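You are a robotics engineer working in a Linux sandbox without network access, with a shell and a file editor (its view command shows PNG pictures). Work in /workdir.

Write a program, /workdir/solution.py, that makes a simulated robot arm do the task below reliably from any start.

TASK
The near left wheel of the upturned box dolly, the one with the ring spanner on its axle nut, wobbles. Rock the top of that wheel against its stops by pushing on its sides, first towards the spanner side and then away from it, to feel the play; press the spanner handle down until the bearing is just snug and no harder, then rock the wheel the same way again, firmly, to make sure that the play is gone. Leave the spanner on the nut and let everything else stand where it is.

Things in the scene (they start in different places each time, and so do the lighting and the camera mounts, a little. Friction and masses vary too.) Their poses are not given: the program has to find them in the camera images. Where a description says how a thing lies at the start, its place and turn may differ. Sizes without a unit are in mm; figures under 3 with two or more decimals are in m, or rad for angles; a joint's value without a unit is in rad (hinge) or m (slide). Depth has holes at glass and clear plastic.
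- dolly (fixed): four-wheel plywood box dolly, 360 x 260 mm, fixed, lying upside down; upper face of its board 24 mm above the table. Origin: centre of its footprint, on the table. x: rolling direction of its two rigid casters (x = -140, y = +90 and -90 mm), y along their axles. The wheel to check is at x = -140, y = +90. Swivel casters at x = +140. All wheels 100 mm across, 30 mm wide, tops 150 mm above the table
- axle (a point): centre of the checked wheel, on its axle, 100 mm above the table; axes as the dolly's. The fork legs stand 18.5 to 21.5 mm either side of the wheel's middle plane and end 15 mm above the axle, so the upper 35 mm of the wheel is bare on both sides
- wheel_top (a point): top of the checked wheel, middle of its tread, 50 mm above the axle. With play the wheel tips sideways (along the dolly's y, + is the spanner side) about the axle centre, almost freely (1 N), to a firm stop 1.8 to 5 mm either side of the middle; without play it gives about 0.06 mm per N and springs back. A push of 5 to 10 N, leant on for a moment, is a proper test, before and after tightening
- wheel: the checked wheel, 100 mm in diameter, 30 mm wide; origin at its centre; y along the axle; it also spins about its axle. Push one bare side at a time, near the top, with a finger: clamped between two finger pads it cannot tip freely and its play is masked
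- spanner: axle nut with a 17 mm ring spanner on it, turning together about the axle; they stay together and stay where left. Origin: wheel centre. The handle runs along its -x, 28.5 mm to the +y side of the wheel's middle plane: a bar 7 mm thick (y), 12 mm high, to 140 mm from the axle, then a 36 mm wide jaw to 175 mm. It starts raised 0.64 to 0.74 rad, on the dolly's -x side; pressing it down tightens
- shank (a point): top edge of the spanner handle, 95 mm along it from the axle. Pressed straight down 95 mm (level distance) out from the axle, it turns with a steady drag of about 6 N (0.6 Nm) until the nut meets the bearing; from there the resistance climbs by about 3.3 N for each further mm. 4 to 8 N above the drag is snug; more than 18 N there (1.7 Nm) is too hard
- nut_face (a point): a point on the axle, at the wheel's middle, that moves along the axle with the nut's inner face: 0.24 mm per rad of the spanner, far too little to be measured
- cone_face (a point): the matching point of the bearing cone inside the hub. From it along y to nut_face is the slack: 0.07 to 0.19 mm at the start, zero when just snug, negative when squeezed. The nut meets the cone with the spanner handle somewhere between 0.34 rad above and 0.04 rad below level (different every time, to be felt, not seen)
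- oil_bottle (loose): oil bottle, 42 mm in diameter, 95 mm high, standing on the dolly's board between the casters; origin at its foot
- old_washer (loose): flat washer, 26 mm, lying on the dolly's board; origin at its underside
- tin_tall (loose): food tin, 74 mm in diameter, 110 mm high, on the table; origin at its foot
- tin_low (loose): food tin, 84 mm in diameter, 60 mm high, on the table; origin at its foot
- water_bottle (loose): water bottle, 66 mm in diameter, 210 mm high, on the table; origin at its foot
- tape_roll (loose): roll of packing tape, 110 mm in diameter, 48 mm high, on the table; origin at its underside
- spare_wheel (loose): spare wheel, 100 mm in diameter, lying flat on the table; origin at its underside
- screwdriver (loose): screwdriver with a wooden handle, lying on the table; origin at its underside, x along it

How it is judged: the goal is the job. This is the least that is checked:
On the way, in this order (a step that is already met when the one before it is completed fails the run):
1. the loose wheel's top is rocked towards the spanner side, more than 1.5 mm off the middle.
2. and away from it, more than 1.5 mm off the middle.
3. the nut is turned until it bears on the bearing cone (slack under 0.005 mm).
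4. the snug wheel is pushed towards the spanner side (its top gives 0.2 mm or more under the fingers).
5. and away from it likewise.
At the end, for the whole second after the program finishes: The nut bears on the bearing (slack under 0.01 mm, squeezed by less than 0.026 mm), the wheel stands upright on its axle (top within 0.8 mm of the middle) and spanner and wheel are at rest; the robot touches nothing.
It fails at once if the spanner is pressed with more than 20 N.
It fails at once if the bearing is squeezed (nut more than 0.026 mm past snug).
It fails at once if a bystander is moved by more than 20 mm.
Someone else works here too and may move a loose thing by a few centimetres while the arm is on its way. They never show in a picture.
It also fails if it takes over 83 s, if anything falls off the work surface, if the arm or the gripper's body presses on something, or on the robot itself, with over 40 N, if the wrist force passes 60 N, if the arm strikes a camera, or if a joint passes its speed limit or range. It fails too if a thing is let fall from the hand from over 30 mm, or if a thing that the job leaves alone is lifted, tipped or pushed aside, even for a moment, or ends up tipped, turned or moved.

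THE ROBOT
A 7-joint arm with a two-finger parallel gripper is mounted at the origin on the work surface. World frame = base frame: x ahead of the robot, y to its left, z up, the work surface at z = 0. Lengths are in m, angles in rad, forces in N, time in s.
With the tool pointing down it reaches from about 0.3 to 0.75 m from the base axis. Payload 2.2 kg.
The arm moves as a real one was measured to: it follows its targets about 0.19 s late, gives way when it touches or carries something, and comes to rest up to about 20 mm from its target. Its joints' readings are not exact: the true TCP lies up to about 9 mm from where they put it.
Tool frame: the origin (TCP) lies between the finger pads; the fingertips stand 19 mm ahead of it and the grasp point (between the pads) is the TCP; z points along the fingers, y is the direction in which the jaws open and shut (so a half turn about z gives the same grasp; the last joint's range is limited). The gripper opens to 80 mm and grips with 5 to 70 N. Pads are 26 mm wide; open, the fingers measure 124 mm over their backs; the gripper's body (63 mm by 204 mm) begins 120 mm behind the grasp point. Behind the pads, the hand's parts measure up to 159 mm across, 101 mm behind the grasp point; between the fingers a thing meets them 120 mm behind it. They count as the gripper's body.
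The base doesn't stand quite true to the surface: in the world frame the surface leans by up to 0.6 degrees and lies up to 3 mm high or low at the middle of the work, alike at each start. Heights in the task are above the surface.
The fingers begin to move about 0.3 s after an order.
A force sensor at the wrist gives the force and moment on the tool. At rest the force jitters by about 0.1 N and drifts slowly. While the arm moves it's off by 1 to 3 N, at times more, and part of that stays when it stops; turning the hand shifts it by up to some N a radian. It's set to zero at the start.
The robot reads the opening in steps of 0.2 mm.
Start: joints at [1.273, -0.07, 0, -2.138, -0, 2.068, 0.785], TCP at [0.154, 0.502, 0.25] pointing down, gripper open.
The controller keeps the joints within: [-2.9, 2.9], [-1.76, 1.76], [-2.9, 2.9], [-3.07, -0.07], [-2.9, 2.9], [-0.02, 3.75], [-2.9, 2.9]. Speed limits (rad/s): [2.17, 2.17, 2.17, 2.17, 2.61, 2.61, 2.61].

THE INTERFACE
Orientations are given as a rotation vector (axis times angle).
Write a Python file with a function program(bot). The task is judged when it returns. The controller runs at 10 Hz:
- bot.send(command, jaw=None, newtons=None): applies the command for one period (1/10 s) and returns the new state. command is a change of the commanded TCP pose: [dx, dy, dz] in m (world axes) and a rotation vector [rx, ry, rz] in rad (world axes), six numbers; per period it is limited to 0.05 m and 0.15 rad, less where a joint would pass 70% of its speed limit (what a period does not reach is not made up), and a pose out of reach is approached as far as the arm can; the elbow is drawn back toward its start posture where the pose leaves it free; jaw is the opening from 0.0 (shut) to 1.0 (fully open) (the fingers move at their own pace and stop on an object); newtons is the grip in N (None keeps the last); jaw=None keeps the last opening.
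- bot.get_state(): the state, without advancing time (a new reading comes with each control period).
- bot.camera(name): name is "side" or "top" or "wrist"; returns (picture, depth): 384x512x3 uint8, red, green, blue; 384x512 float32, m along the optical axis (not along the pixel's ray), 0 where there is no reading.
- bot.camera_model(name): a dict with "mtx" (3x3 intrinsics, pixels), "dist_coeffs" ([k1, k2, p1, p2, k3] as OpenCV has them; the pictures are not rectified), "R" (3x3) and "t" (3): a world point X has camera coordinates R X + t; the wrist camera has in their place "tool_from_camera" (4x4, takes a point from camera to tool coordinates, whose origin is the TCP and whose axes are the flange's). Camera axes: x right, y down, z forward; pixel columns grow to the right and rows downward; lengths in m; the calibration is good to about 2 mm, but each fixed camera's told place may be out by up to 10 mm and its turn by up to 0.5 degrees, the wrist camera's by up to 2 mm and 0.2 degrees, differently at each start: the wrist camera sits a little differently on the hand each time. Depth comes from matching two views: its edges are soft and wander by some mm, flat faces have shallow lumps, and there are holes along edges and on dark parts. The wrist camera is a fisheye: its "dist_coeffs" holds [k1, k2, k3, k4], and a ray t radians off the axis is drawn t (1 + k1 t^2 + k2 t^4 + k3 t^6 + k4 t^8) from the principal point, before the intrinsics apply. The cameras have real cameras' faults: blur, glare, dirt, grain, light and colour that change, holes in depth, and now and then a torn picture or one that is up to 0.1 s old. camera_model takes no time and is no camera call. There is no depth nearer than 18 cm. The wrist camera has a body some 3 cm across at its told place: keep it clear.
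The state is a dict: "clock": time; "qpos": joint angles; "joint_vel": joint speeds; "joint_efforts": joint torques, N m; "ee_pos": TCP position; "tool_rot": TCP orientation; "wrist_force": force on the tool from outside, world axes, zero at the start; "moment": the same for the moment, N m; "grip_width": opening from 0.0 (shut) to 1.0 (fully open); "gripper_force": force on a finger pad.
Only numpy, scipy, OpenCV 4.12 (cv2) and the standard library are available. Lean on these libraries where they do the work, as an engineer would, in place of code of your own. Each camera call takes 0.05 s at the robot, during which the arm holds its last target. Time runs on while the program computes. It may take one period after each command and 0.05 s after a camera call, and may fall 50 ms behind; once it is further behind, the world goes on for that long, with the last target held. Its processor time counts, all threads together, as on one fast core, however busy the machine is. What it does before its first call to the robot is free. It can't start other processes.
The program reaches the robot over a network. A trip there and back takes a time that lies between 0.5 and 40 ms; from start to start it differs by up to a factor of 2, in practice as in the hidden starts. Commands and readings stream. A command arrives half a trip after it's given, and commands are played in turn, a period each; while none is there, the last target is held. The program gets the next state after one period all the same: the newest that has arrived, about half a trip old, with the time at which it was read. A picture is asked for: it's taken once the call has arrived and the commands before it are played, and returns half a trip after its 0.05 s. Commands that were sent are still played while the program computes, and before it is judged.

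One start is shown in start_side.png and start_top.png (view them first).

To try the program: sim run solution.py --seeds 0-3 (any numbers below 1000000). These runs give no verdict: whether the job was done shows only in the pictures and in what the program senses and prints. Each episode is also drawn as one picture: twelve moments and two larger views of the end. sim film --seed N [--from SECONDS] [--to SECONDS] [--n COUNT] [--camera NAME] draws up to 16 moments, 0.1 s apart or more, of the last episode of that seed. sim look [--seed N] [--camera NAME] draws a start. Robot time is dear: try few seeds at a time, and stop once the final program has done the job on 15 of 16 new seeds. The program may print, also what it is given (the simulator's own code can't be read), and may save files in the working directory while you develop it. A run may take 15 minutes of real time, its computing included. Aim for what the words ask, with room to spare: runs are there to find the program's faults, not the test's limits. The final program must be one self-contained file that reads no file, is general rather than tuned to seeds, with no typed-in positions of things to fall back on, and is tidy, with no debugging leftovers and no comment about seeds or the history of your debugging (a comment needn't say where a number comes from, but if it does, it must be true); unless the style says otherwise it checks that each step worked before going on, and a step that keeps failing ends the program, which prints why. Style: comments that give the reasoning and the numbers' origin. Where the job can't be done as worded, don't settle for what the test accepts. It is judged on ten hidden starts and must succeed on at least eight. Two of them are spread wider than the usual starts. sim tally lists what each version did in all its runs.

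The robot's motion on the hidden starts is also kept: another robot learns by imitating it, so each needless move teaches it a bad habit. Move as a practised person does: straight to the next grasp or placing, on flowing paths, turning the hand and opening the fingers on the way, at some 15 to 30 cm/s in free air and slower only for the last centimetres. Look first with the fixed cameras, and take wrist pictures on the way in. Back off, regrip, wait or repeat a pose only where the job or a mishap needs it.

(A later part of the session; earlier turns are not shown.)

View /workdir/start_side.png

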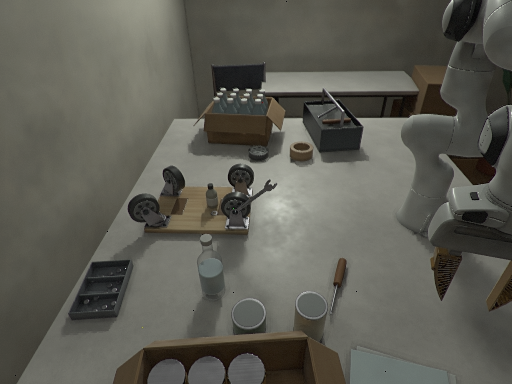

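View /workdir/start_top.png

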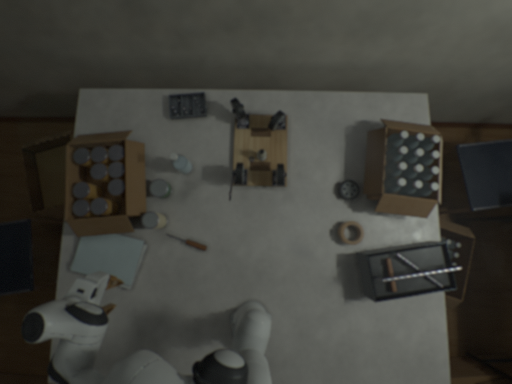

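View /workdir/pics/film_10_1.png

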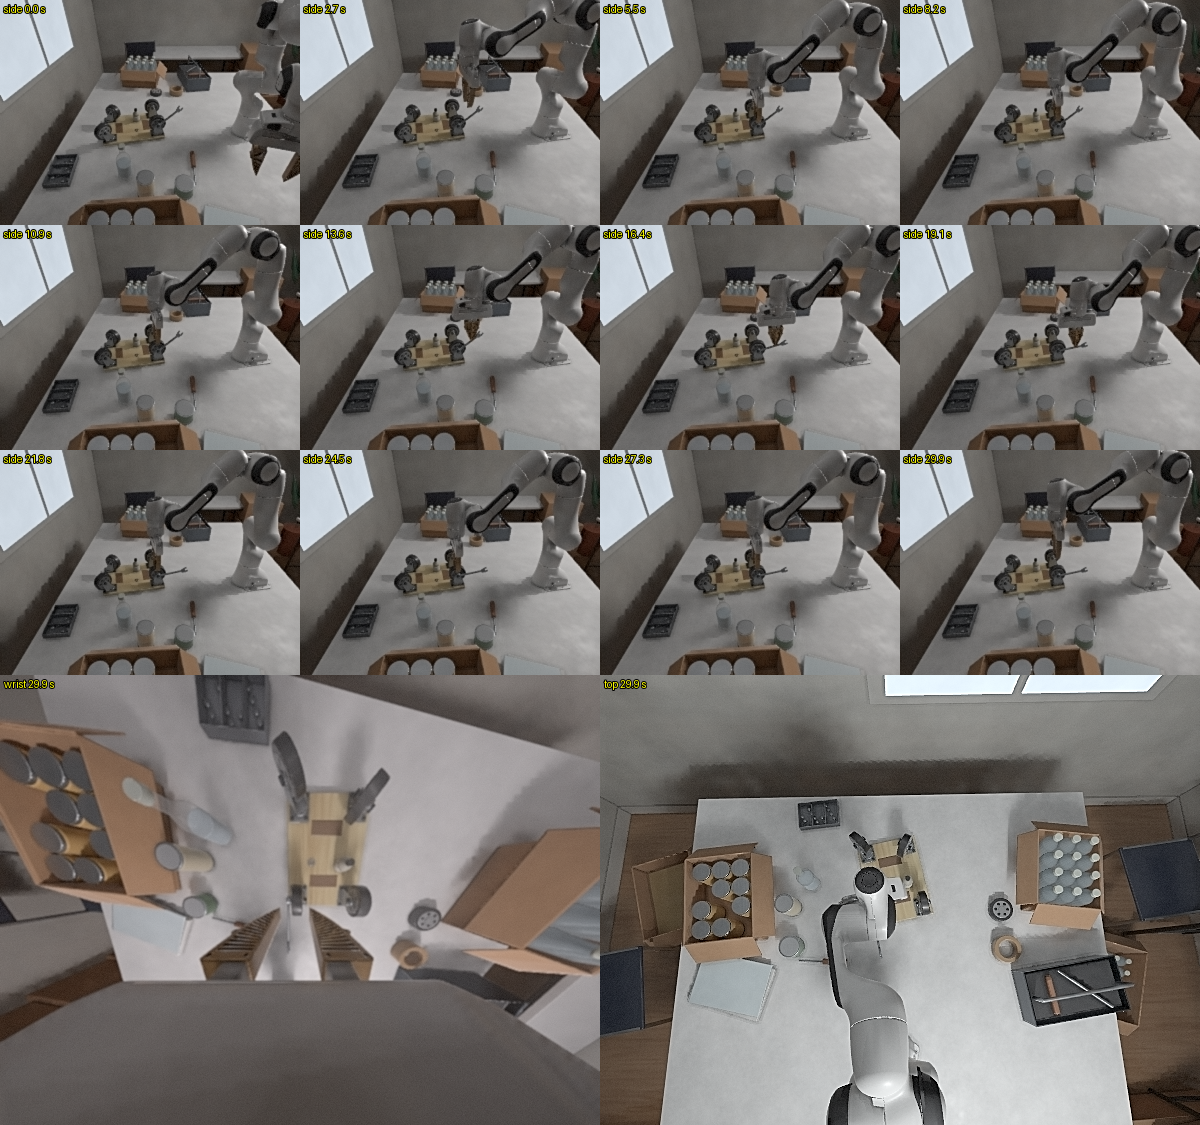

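```bash
cd /workdir; cat > solution.py <<'E'
"""Feel the play of a dolly wheel, take it up with the spanner, and check that it is gone.

The fixed cameras find the dolly and the wrist camera corrects that on the way in. The open
fingers straddle the wheel's top and push one side at a time. The shut fingertips form an edge
as wide as the pads (26 mm); turned across the 7 mm handle, it presses the spanner down until
the resistance has climbed to snug. The wheel is then rocked again.

A pose is [x, y, z, yaw] of the checked wheel's centre. "Local" coordinates have their origin
there and the dolly's axes: +y is the spanner side and the handle points along -x.
Units are m, rad, N and s.
"""
import cv2
import numpy as np
from scipy.optimize import least_squares
from scipy.spatial.transform import Rotation

cv2.setNumThreads(1)  # processor time is counted over all threads

# Robot and dolly, from the task description.
DT = 0.1
TIP = 0.019                    # fingertips ahead of the TCP
FULL_OPENING = 0.080
WHEEL_RADIUS, WHEEL_WIDTH = 0.050, 0.030
WHEEL_ON_DOLLY = np.array([-0.140, 0.090, 0.100])
BOARD_HALF = np.array([0.180, 0.130])
HANDLE_Y, HANDLE_HALF_HEIGHT = 0.0285, 0.006
HANDLE_START, HANDLE_SPREAD = 0.69, 0.05   # it starts raised 0.64 to 0.74
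LEVER = 0.095                  # the spanner forces are stated for this lever
NOMINAL_DRAG = 6.0

# Rocking.
ROCK_HEIGHT = 0.036            # fingertips over the axle: 14 mm on the wheel, 21 above the fork
ROCK_OPENING = 0.056           # 13 mm free on each side: 5 for the wheel's lean, 8 for error
ROCK_FORCE = 8.5               # firm end of the proper 5 to 10 N, less room for sensor error
GIVE = 0.0003                  # m/N that arm, finger and wheel yield, measured on snug wheels
PLAY_LEFT = 0.0015             # the least play, 2 x 1.8 mm at the top, is 2.6 mm at ROCK_HEIGHT

# Tightening.
SNUG_FORCE = 6.0               # middle of the snug 4 to 8 N above the drag
PRESS_LIMIT = 16.0             # 2 N short of "too hard"
LOWEST_HANDLE = -0.20          # the nut must have met the cone by -0.04

BUMP_FORCE = 10.0              # well above the 1 to 3 N by which the sensor errs in motion
ATTEMPTS = 3


class Failure(Exception):
    """A step did not work; the message says why."""


# ---------------------------------------------------------------- seeing

def turn_z(angle):
    return Rotation.from_rotvec([0, 0, angle]).as_matrix()


def inside(points, low, high):
    return np.all((points > low) & (points < high), axis=1)


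class Camera:
    """Turns depth pictures into points: in the world, or in the tool frame for the wrist."""

    def __init__(self, bot, name, stride):
        self.bot, self.name, self.stride = bot, name, stride
        self.model = bot.camera_model(name)
        v, u = np.mgrid[0:384:stride, 0:512:stride]
        pixels = np.stack([u, v], -1).reshape(-1, 1, 2).astype(float)
        lens = cv2.fisheye if name == "wrist" else cv2
        xy = lens.undistortPoints(pixels, self.model["mtx"], self.model["dist_coeffs"])
        self.rays = np.c_[xy[:, 0], np.ones(len(xy))]

    def points(self):
        depth = self.bot.camera(self.name)[1][::self.stride, ::self.stride].ravel()
        points = self.rays[depth > 0] * depth[depth > 0, None]
        if self.name == "wrist":
            mount = self.model["tool_from_camera"]
            return points @ mount[:3, :3].T + mount[:3, 3]
        return (points - self.model["t"]) @ self.model["R"]


def table_plane(points):
    """(a, b, c) of the table, z = a x + b y + c, or None if too little of it shows."""
    low = points[np.abs(points[:, 2]) < 0.04][::5]
    if len(low) < 50:
        return None
    basis = np.c_[low[:, :2], np.ones(len(low))]
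    plane = np.array([0, 0, np.median(low[:, 2])])
    for tolerance in (0.02, 0.012, 0.008, 0.006):   # shed low things on the table step by step
        near = np.abs(low[:, 2] - basis @ plane) < tolerance
        plane = np.linalg.lstsq(basis[near], low[near, 2], rcond=None)[0]
    return plane


def search_dolly(points):
    """Rough pose, by sliding a template of the dolly over a height map; None if nothing fits.

    The template wants table around the board, the board, the two rigid wheels and the raised
    handle, each in its band of heights. The swivel wheels may point anywhere and are left out.
    """
    cell, half = 0.008, 36     # the template reaches 288 mm from the centre, to the handle's end
    corner = points[:, :2].min(0)
    cells = ((points[:, :2] - corner) / cell).astype(int)
    height = np.full(cells.max(0) + 1, -1.0)
    np.maximum.at(height, tuple(cells.T), points[:, 2])
    bands = ((-0.05, 0.013), (0.013, 0.04), (0.11, 0.165), (0.14, 0.25))
    layers = np.dstack([(height > low) & (height <= high) for low, high in bands])
    layers = np.pad(layers, ((half, half), (half, half), (0, 0))).astype(np.float32)
    grid = np.mgrid[-half:half + 1, -half:half + 1] * cell
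    wheel_x, wheel_y, _ = WHEEL_ON_DOLLY
    best_score, best_pose = 1.8, None               # about half of a perfect match's 3.5
    for yaw in np.arange(-1.2, 1.21, 0.1):          # the checked wheel is on the near side
        x, y = np.tensordot(turn_z(-yaw)[:2, :2], grid, 1)
        off_board = np.maximum(abs(x) - BOARD_HALF[0], abs(y) - BOARD_HALF[1])
        masks = ((off_board >= 0) & (off_board < 0.03),
                 off_board < 0,
                 (abs(x - wheel_x) < 0.04) & (abs(abs(y) - wheel_y) < 0.014),
                 (abs(x - wheel_x + LEVER) < 0.04) & (abs(y - wheel_y - HANDLE_Y) < 0.008))
        template = np.dstack([w * m / m.sum() for w, m in zip((1, 1, 1, 0.5), masks)])
        scores = cv2.matchTemplate(layers, template.astype(np.float32), cv2.TM_CCORR)
        at = np.unravel_index(scores.argmax(), scores.shape)
        if scores[at] > best_score:
            centre = np.r_[corner + (np.array(at) + 0.5) * cell, 0]
            best_score, best_pose = scores[at], np.r_[centre + turn_z(yaw) @ WHEEL_ON_DOLLY, yaw]
    return best_pose


def box_distance(*beyond):
    """Signed distance to a box, from how far the points lie beyond each pair of its faces."""
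    beyond = np.array(beyond)
    return np.linalg.norm(np.maximum(beyond, 0), axis=0) + np.minimum(beyond.max(0), 0)


def caster_distance(points, pose):
    """Signed distance to a model of the two rigid wheels, their forks and the raised handle."""
    x, y, z = ((points - pose[:3]) @ turn_z(pose[3])).T
    across = np.abs(np.abs(y + WHEEL_ON_DOLLY[1]) - WHEEL_ON_DOLLY[1])  # from the nearer wheel
    edge = 0.004               # depth pictures round the tread's edges off
    wheels = box_distance(np.hypot(x, z) - WHEEL_RADIUS + edge,
                          across - WHEEL_WIDTH / 2 + edge) - edge
    # The fork legs' place is given; their tapering outline is judged from the pictures.
    forks = box_distance(np.abs(x) - 0.016 + 0.3 * (z - 0.015),
                         np.abs(across - 0.020) - 0.0015, z - 0.015)
    along = -x * np.cos(HANDLE_START) + z * np.sin(HANDLE_START)
    above = x * np.sin(HANDLE_START) + z * np.cos(HANDLE_START)
    handle = box_distance(np.abs(along - 0.070) - 0.070, np.abs(above) - HANDLE_HALF_HEIGHT,
                          np.abs(y - HANDLE_Y) - 0.0035)
    return np.minimum.reduce([wheels, forks, handle])


def fit_casters(points, pose):
    """Refine a pose against the points; None if the casters are not there."""
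    local = (points - pose[:3]) @ turn_z(pose[3])
    points = points[inside(local, [-0.12, -0.24, -0.01], [0.09, 0.07, 0.11])]
    for gate in (0.030, 0.008):    # first as wide as the cameras' told places can be out
        near = points[np.abs(caster_distance(points, pose)) < gate]
        if len(near) < 80:
            return None
        near = near[::1 + len(near) // 1500]        # keeps the fit within one control period
        fit = least_squares(lambda p: caster_distance(near, p), pose, loss="soft_l1",
                            f_scale=0.002, x_scale=[1, 1, 1, 8], max_nfev=15)
        pose = fit.x
    return pose if np.median(np.abs(fit.fun)) < 0.003 else None


def find_wheel(bot):
    """The pose by the fixed cameras. Their errors are independent, so the fits are averaged."""
    cameras = [Camera(bot, "top", 1), Camera(bot, "side", 2)]   # the top one is the coarser
    for _ in range(ATTEMPTS):
        clouds = []
        for camera in cameras:
            points = camera.points()
            points = points[inside(points, [0.15, -0.65, -0.05], [1.15, 0.65, 0.3])]  # work area
            plane = table_plane(points)
            if plane is not None:
                points[:, 2] -= points[:, :2] @ plane[:2] + plane[2]
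                clouds.append(points)
        guess = search_dolly(np.vstack(clouds)) if clouds else None
        if guess is not None:
            fits = [fit for fit in (fit_casters(c, guess) for c in clouds) if fit is not None]
            if fits:
                return np.mean(fits, axis=0)
    raise Failure("the fixed cameras do not show the dolly")


def wrist_fix(points, position, attitude, guess):
    """The pose by a wrist picture, or None. It shares the joint readings' error, which cancels.

    The hand's reported tilt is a little out too, so the points are levelled on the table,
    pivoting about the TCP.
    """
    fingertips = (points[:, 2] < TIP + 0.006) & (np.abs(points[:, 0]) < 0.025)
    points = points[~fingertips] @ attitude.T + position
    points = points[np.linalg.norm(points[:, :2] - guess[:2], axis=1) < 0.3]
    on_dolly = (points - guess[:3]) @ turn_z(guess[3]) + WHEEL_ON_DOLLY
    plane = table_plane(points[np.any(np.abs(on_dolly[:, :2]) > BOARD_HALF + 0.03, axis=1)])
    if plane is None:
        return None
    level = Rotation.from_rotvec([-plane[1], plane[0], 0]).as_matrix()
    return fit_casters((points - position) @ level.T + position, guess)


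# ---------------------------------------------------------------- moving

def bezier(controls, top_speed, end_speed=0.02, braking=2.0):
    """One point per period along a Bezier curve, slowing in step with the way still to go."""
    u = np.linspace(0, 1, 200)[:, None, None]
    curve = np.tile(np.array(controls, float), (200, 1, 1))
    while curve.shape[1] > 1:
        curve = (1 - u) * curve[:, :-1] + u * curve[:, 1:]
    curve = curve[:, 0]
    length = np.r_[0, np.cumsum(np.linalg.norm(np.diff(curve, axis=0), axis=1))]
    done, speed, stations = 0.0, 0.0, []
    while done < length[-1]:
        speed = min(speed + 0.5 * DT, top_speed, end_speed + braking * (length[-1] - done))
        done += speed * DT
        stations.append(done)
    return np.column_stack([np.interp(stations, length, axis) for axis in curve.T])


class Arm:
    """The arm with its tool pointing down: only position, yaw and opening are commanded."""

    def __init__(self, bot):
        self.bot = bot
        self.state = bot.get_state()
        self.yaw = np.arctan2(self.attitude[1, 0], self.attitude[0, 0])
        self.forces = [self.force]
        self.begin_path()

    @property
    def pos(self):
        return np.array(self.state["ee_pos"])

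    @property
    def attitude(self):
        return Rotation.from_rotvec(self.state["tool_rot"]).as_matrix()

    @property
    def tip(self):
        return self.pos + TIP * self.attitude[:, 2]

    @property
    def force(self):
        return np.array(self.state["wrist_force"])

    def free_force(self):
        """The sensor's present offset; to be read while nothing is touched."""
        return np.median(self.forces, axis=0)

    def step(self, move, turn=0.0, opening=None):
        jaw = None if opening is None else opening / FULL_OPENING
        self.state = self.bot.send(np.r_[move, 0, 0, turn], jaw=jaw, newtons=20)
        self.yaw += turn
        self.forces = self.forces[-3:] + [self.force]

    def begin_path(self):
        self.wanted = [self.pos] * 3
        self.turn = 0.0

    def track(self, point, yaw, opening=None):
        """One period along a path through free air.

        The arm runs two periods behind, and sags and sticks by several mm on top of that. A
        quarter of its distance from the point wanted two periods ago is trimmed out each time.
        The turn is eased in and out, and stays under the controller's 0.15 rad per period.
        """
        trim = np.clip(0.25 * (self.wanted[0] - self.pos), -0.002, 0.002)
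        most = min(abs(self.turn) + 0.07, 0.145)
        self.turn = np.clip(0.7 * (yaw - self.yaw), -most, most)
        self.step(point - self.wanted[-1] + trim, self.turn, opening)
        self.wanted = self.wanted[1:] + [point]
        if np.linalg.norm(self.forces[-2:], axis=1).min() > BUMP_FORCE:
            raise Failure("the hand met something in its way")

    def follow(self, path, yaw, opening=None, clear_height=-np.inf):
        """Follow a path; turn the hand and set the fingers once it has passed clear_height."""
        self.begin_path()
        clear = False
        for point in path:
            clear = clear or point[2] > clear_height
            self.track(point, yaw if clear else self.yaw, opening if clear else None)

    def let_go(self, direction, zero):
        """Ease off along a direction until the contact is unloaded, so that nothing is dragged."""
        for _ in range(10):
            self.step(0.06 * DT * direction)
            if (self.force - zero) @ direction < 2.5:   # the arm's lag takes off the rest
                return


# ---------------------------------------------------------------- the job

class Job:
    def __init__(self, bot):
        self.bot = bot
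        self.wrist = Camera(bot, "wrist", 2)
        self.pose = find_wheel(bot)
        self.arm = Arm(bot)
        self.handle_angle = HANDLE_START
        self.drag = NOMINAL_DRAG

    @property
    def axes(self):
        return turn_z(self.pose[3])

    def tcp_at(self, x, y, z):
        """The TCP position that puts the fingertips at a local point."""
        return self.pose[:3] + self.axes @ [x, y, z + TIP]

    def tip_local(self):
        return (self.arm.tip - self.pose[:3]) @ self.axes

    def wrist_picture(self):
        """Points, and the hand's pose when they were taken: 0.05 s before the call returned."""
        before = self.arm.state
        points = self.wrist.points()
        after = self.bot.get_state()
        share = 1 - 0.05 / max(after["clock"] - before["clock"], 0.05)
        position = (1 - share) * np.array(before["ee_pos"]) + share * np.array(after["ee_pos"])
        return points, position, self.arm.attitude

    def fly_in(self):
        """One arc from the start down astride the wheel, corrected by wrist pictures on the way.

        The arc keeps the fingertips above the tallest things (the handle's end, 0.23, and the
        water bottle) and ends straight down. The median of three fixes outvotes a stale picture.
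        """
        arm, first = self.arm, self.pose.copy()
        start, start_yaw, goal = arm.pos, arm.yaw, self.tcp_at(0, 0, ROCK_HEIGHT)
        lead = start + 0.3 * (goal - start)
        path = bezier([start, np.r_[lead[:2], 0.33], np.r_[goal[:2], 0.40], goal], 0.28, braking=1.4)
        picture_heights = [0.125, 0.085, 0.050]     # above the goal; much lower there is no depth
        shift, fixes, picture = np.zeros(4), [], None
        arm.begin_path()
        for i, point in enumerate(path):
            if not fixes and point[2] - goal[2] < 0.04:
                raise Failure("the wrist camera did not show the wheel on the way in")
            shift += 0.4 * (self.pose - first - shift)          # blend the corrections in
            turned = (1 - np.cos(np.pi * min((i + 1) / (0.6 * len(path)), 1))) / 2
            yaw = start_yaw + turned * (first[3] - start_yaw)
            arm.track(point + shift[:3], yaw + shift[3], ROCK_OPENING)
            if picture is not None:     # worked on a period after it was taken, as the arm moves
                fix, picture = wrist_fix(*picture, self.pose), None
                if fix is not None:
                    fixes.append(fix)
                    self.pose = np.median(fixes, axis=0)
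            elif picture_heights and i > len(path) / 2 and arm.pos[2] - goal[2] < picture_heights[0]:
                picture_heights.pop(0)
                picture = self.wrist_picture()

    def look_again(self):
        """After a mishap: go back above the wheel, take a still picture and come down again."""
        arm = self.arm
        arm.let_go(np.array([0, 0, 1.0]), np.zeros(3))
        above = self.tcp_at(0, 0, 0.11)
        path = bezier([arm.pos, np.r_[arm.pos[:2], max(arm.pos[2], above[2])], above], 0.15)
        arm.follow(np.vstack([path, [above] * 4]), self.pose[3], ROCK_OPENING, above[2] - 0.04)
        fix = wrist_fix(*self.wrist_picture(), self.pose)
        if fix is None:
            raise Failure("the wrist camera does not show the wheel")
        self.pose = fix
        path = bezier([arm.pos, self.tcp_at(0, 0, 0.11), self.tcp_at(0, 0, ROCK_HEIGHT)], 0.15)
        arm.follow(path, self.pose[3])

    def push(self, side):
        """Lean on the wheel for half a second, towards side (+1 or -1) along y.

        The arm is soft (about 0.4 N/mm), so a speed in proportion to the force still missing
        settles without overshoot. Returns where the fingertips would be without their give.
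        """
        arm, direction = self.arm, side * self.axes[:, 1]
        leaning = []
        for _ in range(60):
            force = -(arm.force - self.zero) @ direction
            y = self.tip_local()[1]
            leaning = leaning + [y - side * GIVE * force] if force > ROCK_FORCE - 1 else []
            if len(leaning) > 5:
                return np.mean(leaning[-3:])
            if side * y > ROCK_OPENING / 2 + 0.005:
                break
            # Quicker while the other finger is still unloading, 3.5 cm/s up to the touch.
            speed = 0.06 if force < -3 else np.clip(0.007 * (ROCK_FORCE - force), -0.02, 0.035)
            arm.step(speed * DT * direction)
        raise Failure("the finger did not meet the wheel's side")

    def rock(self):
        """Push towards the spanner, then away. Returns the play at the fingertips' height."""
        self.zero = self.arm.free_force()
        towards, away = self.push(+1), self.push(-1)
        play = towards - away - (self.arm.state["grip_width"] * FULL_OPENING - WHEEL_WIDTH)
        self.arm.let_go(self.axes[:, 1], self.zero)
        if not -0.003 < play < 0.014:               # the stops are at most 10 mm apart
            raise Failure("what the fingers rocked is not as wide as the wheel")
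        self.pose[:3] += self.axes[:, 1] * (towards + away) / 2    # touch knows the middle best
        return play

    def rock_after(self, reach):
        """Get astride the wheel by the given move and rock it; after a mishap, look again."""
        for attempt in range(ATTEMPTS):
            try:
                reach()
                return self.rock()
            except Failure as reason:
                if attempt == ATTEMPTS - 1:
                    raise
                print(f"Looking again: {reason}.")
                reach = self.look_again

    def to_handle(self):
        """Up off the wheel and over to just above the handle, shutting and turning on the way."""
        angle = self.handle_angle + HANDLE_SPREAD + 0.10        # 10 mm or more of free run-up
        c, s = np.cos(angle), np.sin(angle)
        x, z = -LEVER * c + HANDLE_HALF_HEIGHT * s, LEVER * s + HANDLE_HALF_HEIGHT * c
        path = bezier([self.arm.pos, self.tcp_at(0, 0, 0.06), self.tcp_at(0, 0, 0.12),
                       self.tcp_at(x + 0.03 * s, HANDLE_Y, max(z + 0.03 * c, 0.09)),
                       self.tcp_at(x, HANDLE_Y, z)], 0.15, braking=1.6)
        self.arm.follow(path, self.pose[3] + np.pi / 2, 0.0, self.tcp_at(0, 0, WHEEL_RADIUS)[2])

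    def tighten(self):
        """Press the handle along its arc until it is snug. Returns the force above the drag.

        The press is the moment about the axle, as a force at LEVER. The drag is measured while
        the handle runs freely, so the sensor's offset drops out of the difference.
        """
        arm, zero = self.arm, self.arm.free_force()
        spot = np.array([LEVER, HANDLE_Y])          # radius and y to keep the fingertips at
        running, snug, touched, last_angle = [], [], False, np.inf
        try:
            for _ in range(150):
                x, y, z = self.tip_local()
                radius = np.hypot(x, z)
                angle = np.arctan2(z, -x) - np.arcsin(HANDLE_HALF_HEIGHT / radius)
                outward, onward = np.array([x, 0, z]) / radius, np.array([-z, 0, x]) / radius
                felt = (arm.force - zero) @ self.axes
                press = -felt @ onward * radius / LEVER
                if press > 3:                       # half the drag: on the handle
                    if not touched:
                        spot, touched = np.array([radius, y]), True
                    self.handle_angle = angle
                    # Of the 2 mm commanded per period, the bearing lets only about 0.5 through.
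                    if 0.0011 < (last_angle - angle) * radius < np.inf:
                        running.append(press)
                        if len(running) >= 5:
                            self.drag = np.median(running[-15:])
                last_angle = angle

                goal = min(self.drag + SNUG_FORCE, PRESS_LIMIT - 1)
                snug = snug + [press] if press > goal - 0.8 else []
                if len(snug) >= 3:                  # held, so no flicker of the sensor
                    return np.mean(snug) - self.drag
                if press > PRESS_LIMIT:
                    raise Failure("the spanner resists too hard")
                if angle < self.handle_angle - HANDLE_SPREAD - 0.15:
                    raise Failure("the fingertips are not on the handle")
                if angle < LOWEST_HANDLE:
                    raise Failure("the nut does not meet the bearing")

                # Arm and bearing together yield about 2 mm/N: this settles in half a second.
                move = onward * DT * np.clip(0.004 * (goal - press), -0.02, 0.02)
                # Stay on the spot, but give way to side forces: 1 N weighs as much as 2 mm.
                move += outward * (0.1 * (spot[0] - radius) + 0.0002 * felt @ outward)
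                move[1] += 0.1 * (spot[1] - y) + 0.0002 * felt[1]
                arm.step(self.axes @ move)
            raise Failure("the press did not settle")
        finally:
            arm.let_go(np.array([0, 0, 1.0]), zero)

    def to_wheel(self):
        """Up off the handle and down astride the wheel, opening and turning back on the way."""
        x, y, z = self.tip_local()
        path = bezier([self.arm.pos, self.tcp_at(x, y, max(z + 0.04, 0.11)), self.tcp_at(0, 0, 0.12),
                       self.tcp_at(0, 0, 0.10), self.tcp_at(0, 0, ROCK_HEIGHT)], 0.15, braking=1.6)
        self.arm.follow(path, self.pose[3], ROCK_OPENING, self.arm.pos[2] + 0.008)

    def withdraw(self):
        """Lift the fingertips 50 mm clear of the wheel."""
        path = bezier([self.arm.pos, self.tcp_at(0, 0, 0.05), self.tcp_at(0, 0, 0.10)], 0.15, braking=4)
        self.arm.follow(path, self.arm.yaw)

    def run(self):
        play = self.rock_after(self.fly_in)
        print(f"Play before: {play * 1000:.1f} mm.")
        for _ in range(ATTEMPTS):
            try:
                self.to_handle()
                excess = self.tighten()
                trouble = None
                print(f"Snug at {self.handle_angle:.2f} rad, "
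                      f"{excess:.1f} N above a drag of {self.drag:.1f} N.")
            except Failure as reason:
                trouble = str(reason)
                print(f"Not tightened: {trouble}.")
            play = self.rock_after(self.to_wheel)
            print(f"Play after: {play * 1000:.1f} mm.")
            if trouble is None and play < PLAY_LEFT:
                self.withdraw()
                return
        self.withdraw()
        raise Failure(trouble or "the wheel still has play")


def program(bot):
    try:
        Job(bot).run()
        print("Done: the bearing is snug and the play is gone.")
    except Failure as reason:
        print(f"Stopped: {reason}.")
E
cat solution.py wrap.py > dev.py; sim run dev.py --seeds 0,2,3,4
```

```text
seed 0: ran (27.1 s, 0.17 s of it while the program computed)
  peaks (forces smoothed over 0.04 s; joint_speed as a share of its limit): {'wrist_N': 11.31, 'joint_speed': 0.55}
  printed:
    Play before: 4.8 mm.
    Snug at 0.01 rad, 5.6 N above a drag of 6.1 N.
    Play after: 1.2 mm.
    Done: the bearing is snug and the play is gone.
    log 1799218235_5658
seed 2: ran (25.29 s, 0.17 s of it while the program computed)
  peaks (forces smoothed over 0.04 s; joint_speed as a share of its limit): {'wrist_N': 11.1, 'joint_speed': 0.54}
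  printed:
    Play before: 4.7 mm.
    Snug at 0.09 rad, 5.5 N above a drag of 5.9 N.
    Play after: 1.0 mm.
    Done: the bearing is snug and the play is gone.
    log 1799218234_5098
seed 3: ran (26.79 s, 0.16 s of it while the program computed)
  peaks (forces smoothed over 0.04 s; joint_speed as a share of its limit): {'wrist_N': 11.2, 'joint_speed': 0.55}
  printed:
    Play before: 5.1 mm.
    Snug at -0.06 rad, 5.6 N above a drag of 6.3 N.
    Play after: 1.0 mm.
    Done: the bearing is snug and the play is gone.
    log 1799218236_6124
seed 4: ran (26.7 s, 0.16 s of it while the program computed)
  peaks (forces smoothed over 0.04 s; joint_speed as a share of its limit): {'wrist_N': 11.23, 'joint_speed': 0.54}
  printed:
    Play before: 4.1 mm.
    Snug at 0.15 rad, 5.6 N above a drag of 6.6 N.
    Play after: 0.9 mm.
    Done: the bearing is snug and the play is gone.
    log 1799218235_6524
seed 0 drawn, picture: /workdir/pics/film_14_0.png
seed 2 drawn, picture: /workdir/pics/film_14_2.png
seed 3 drawn, picture: /workdir/pics/film_14_3.png
seed 4 drawn, picture: /workdir/pics/film_14_4.png
4 run
```

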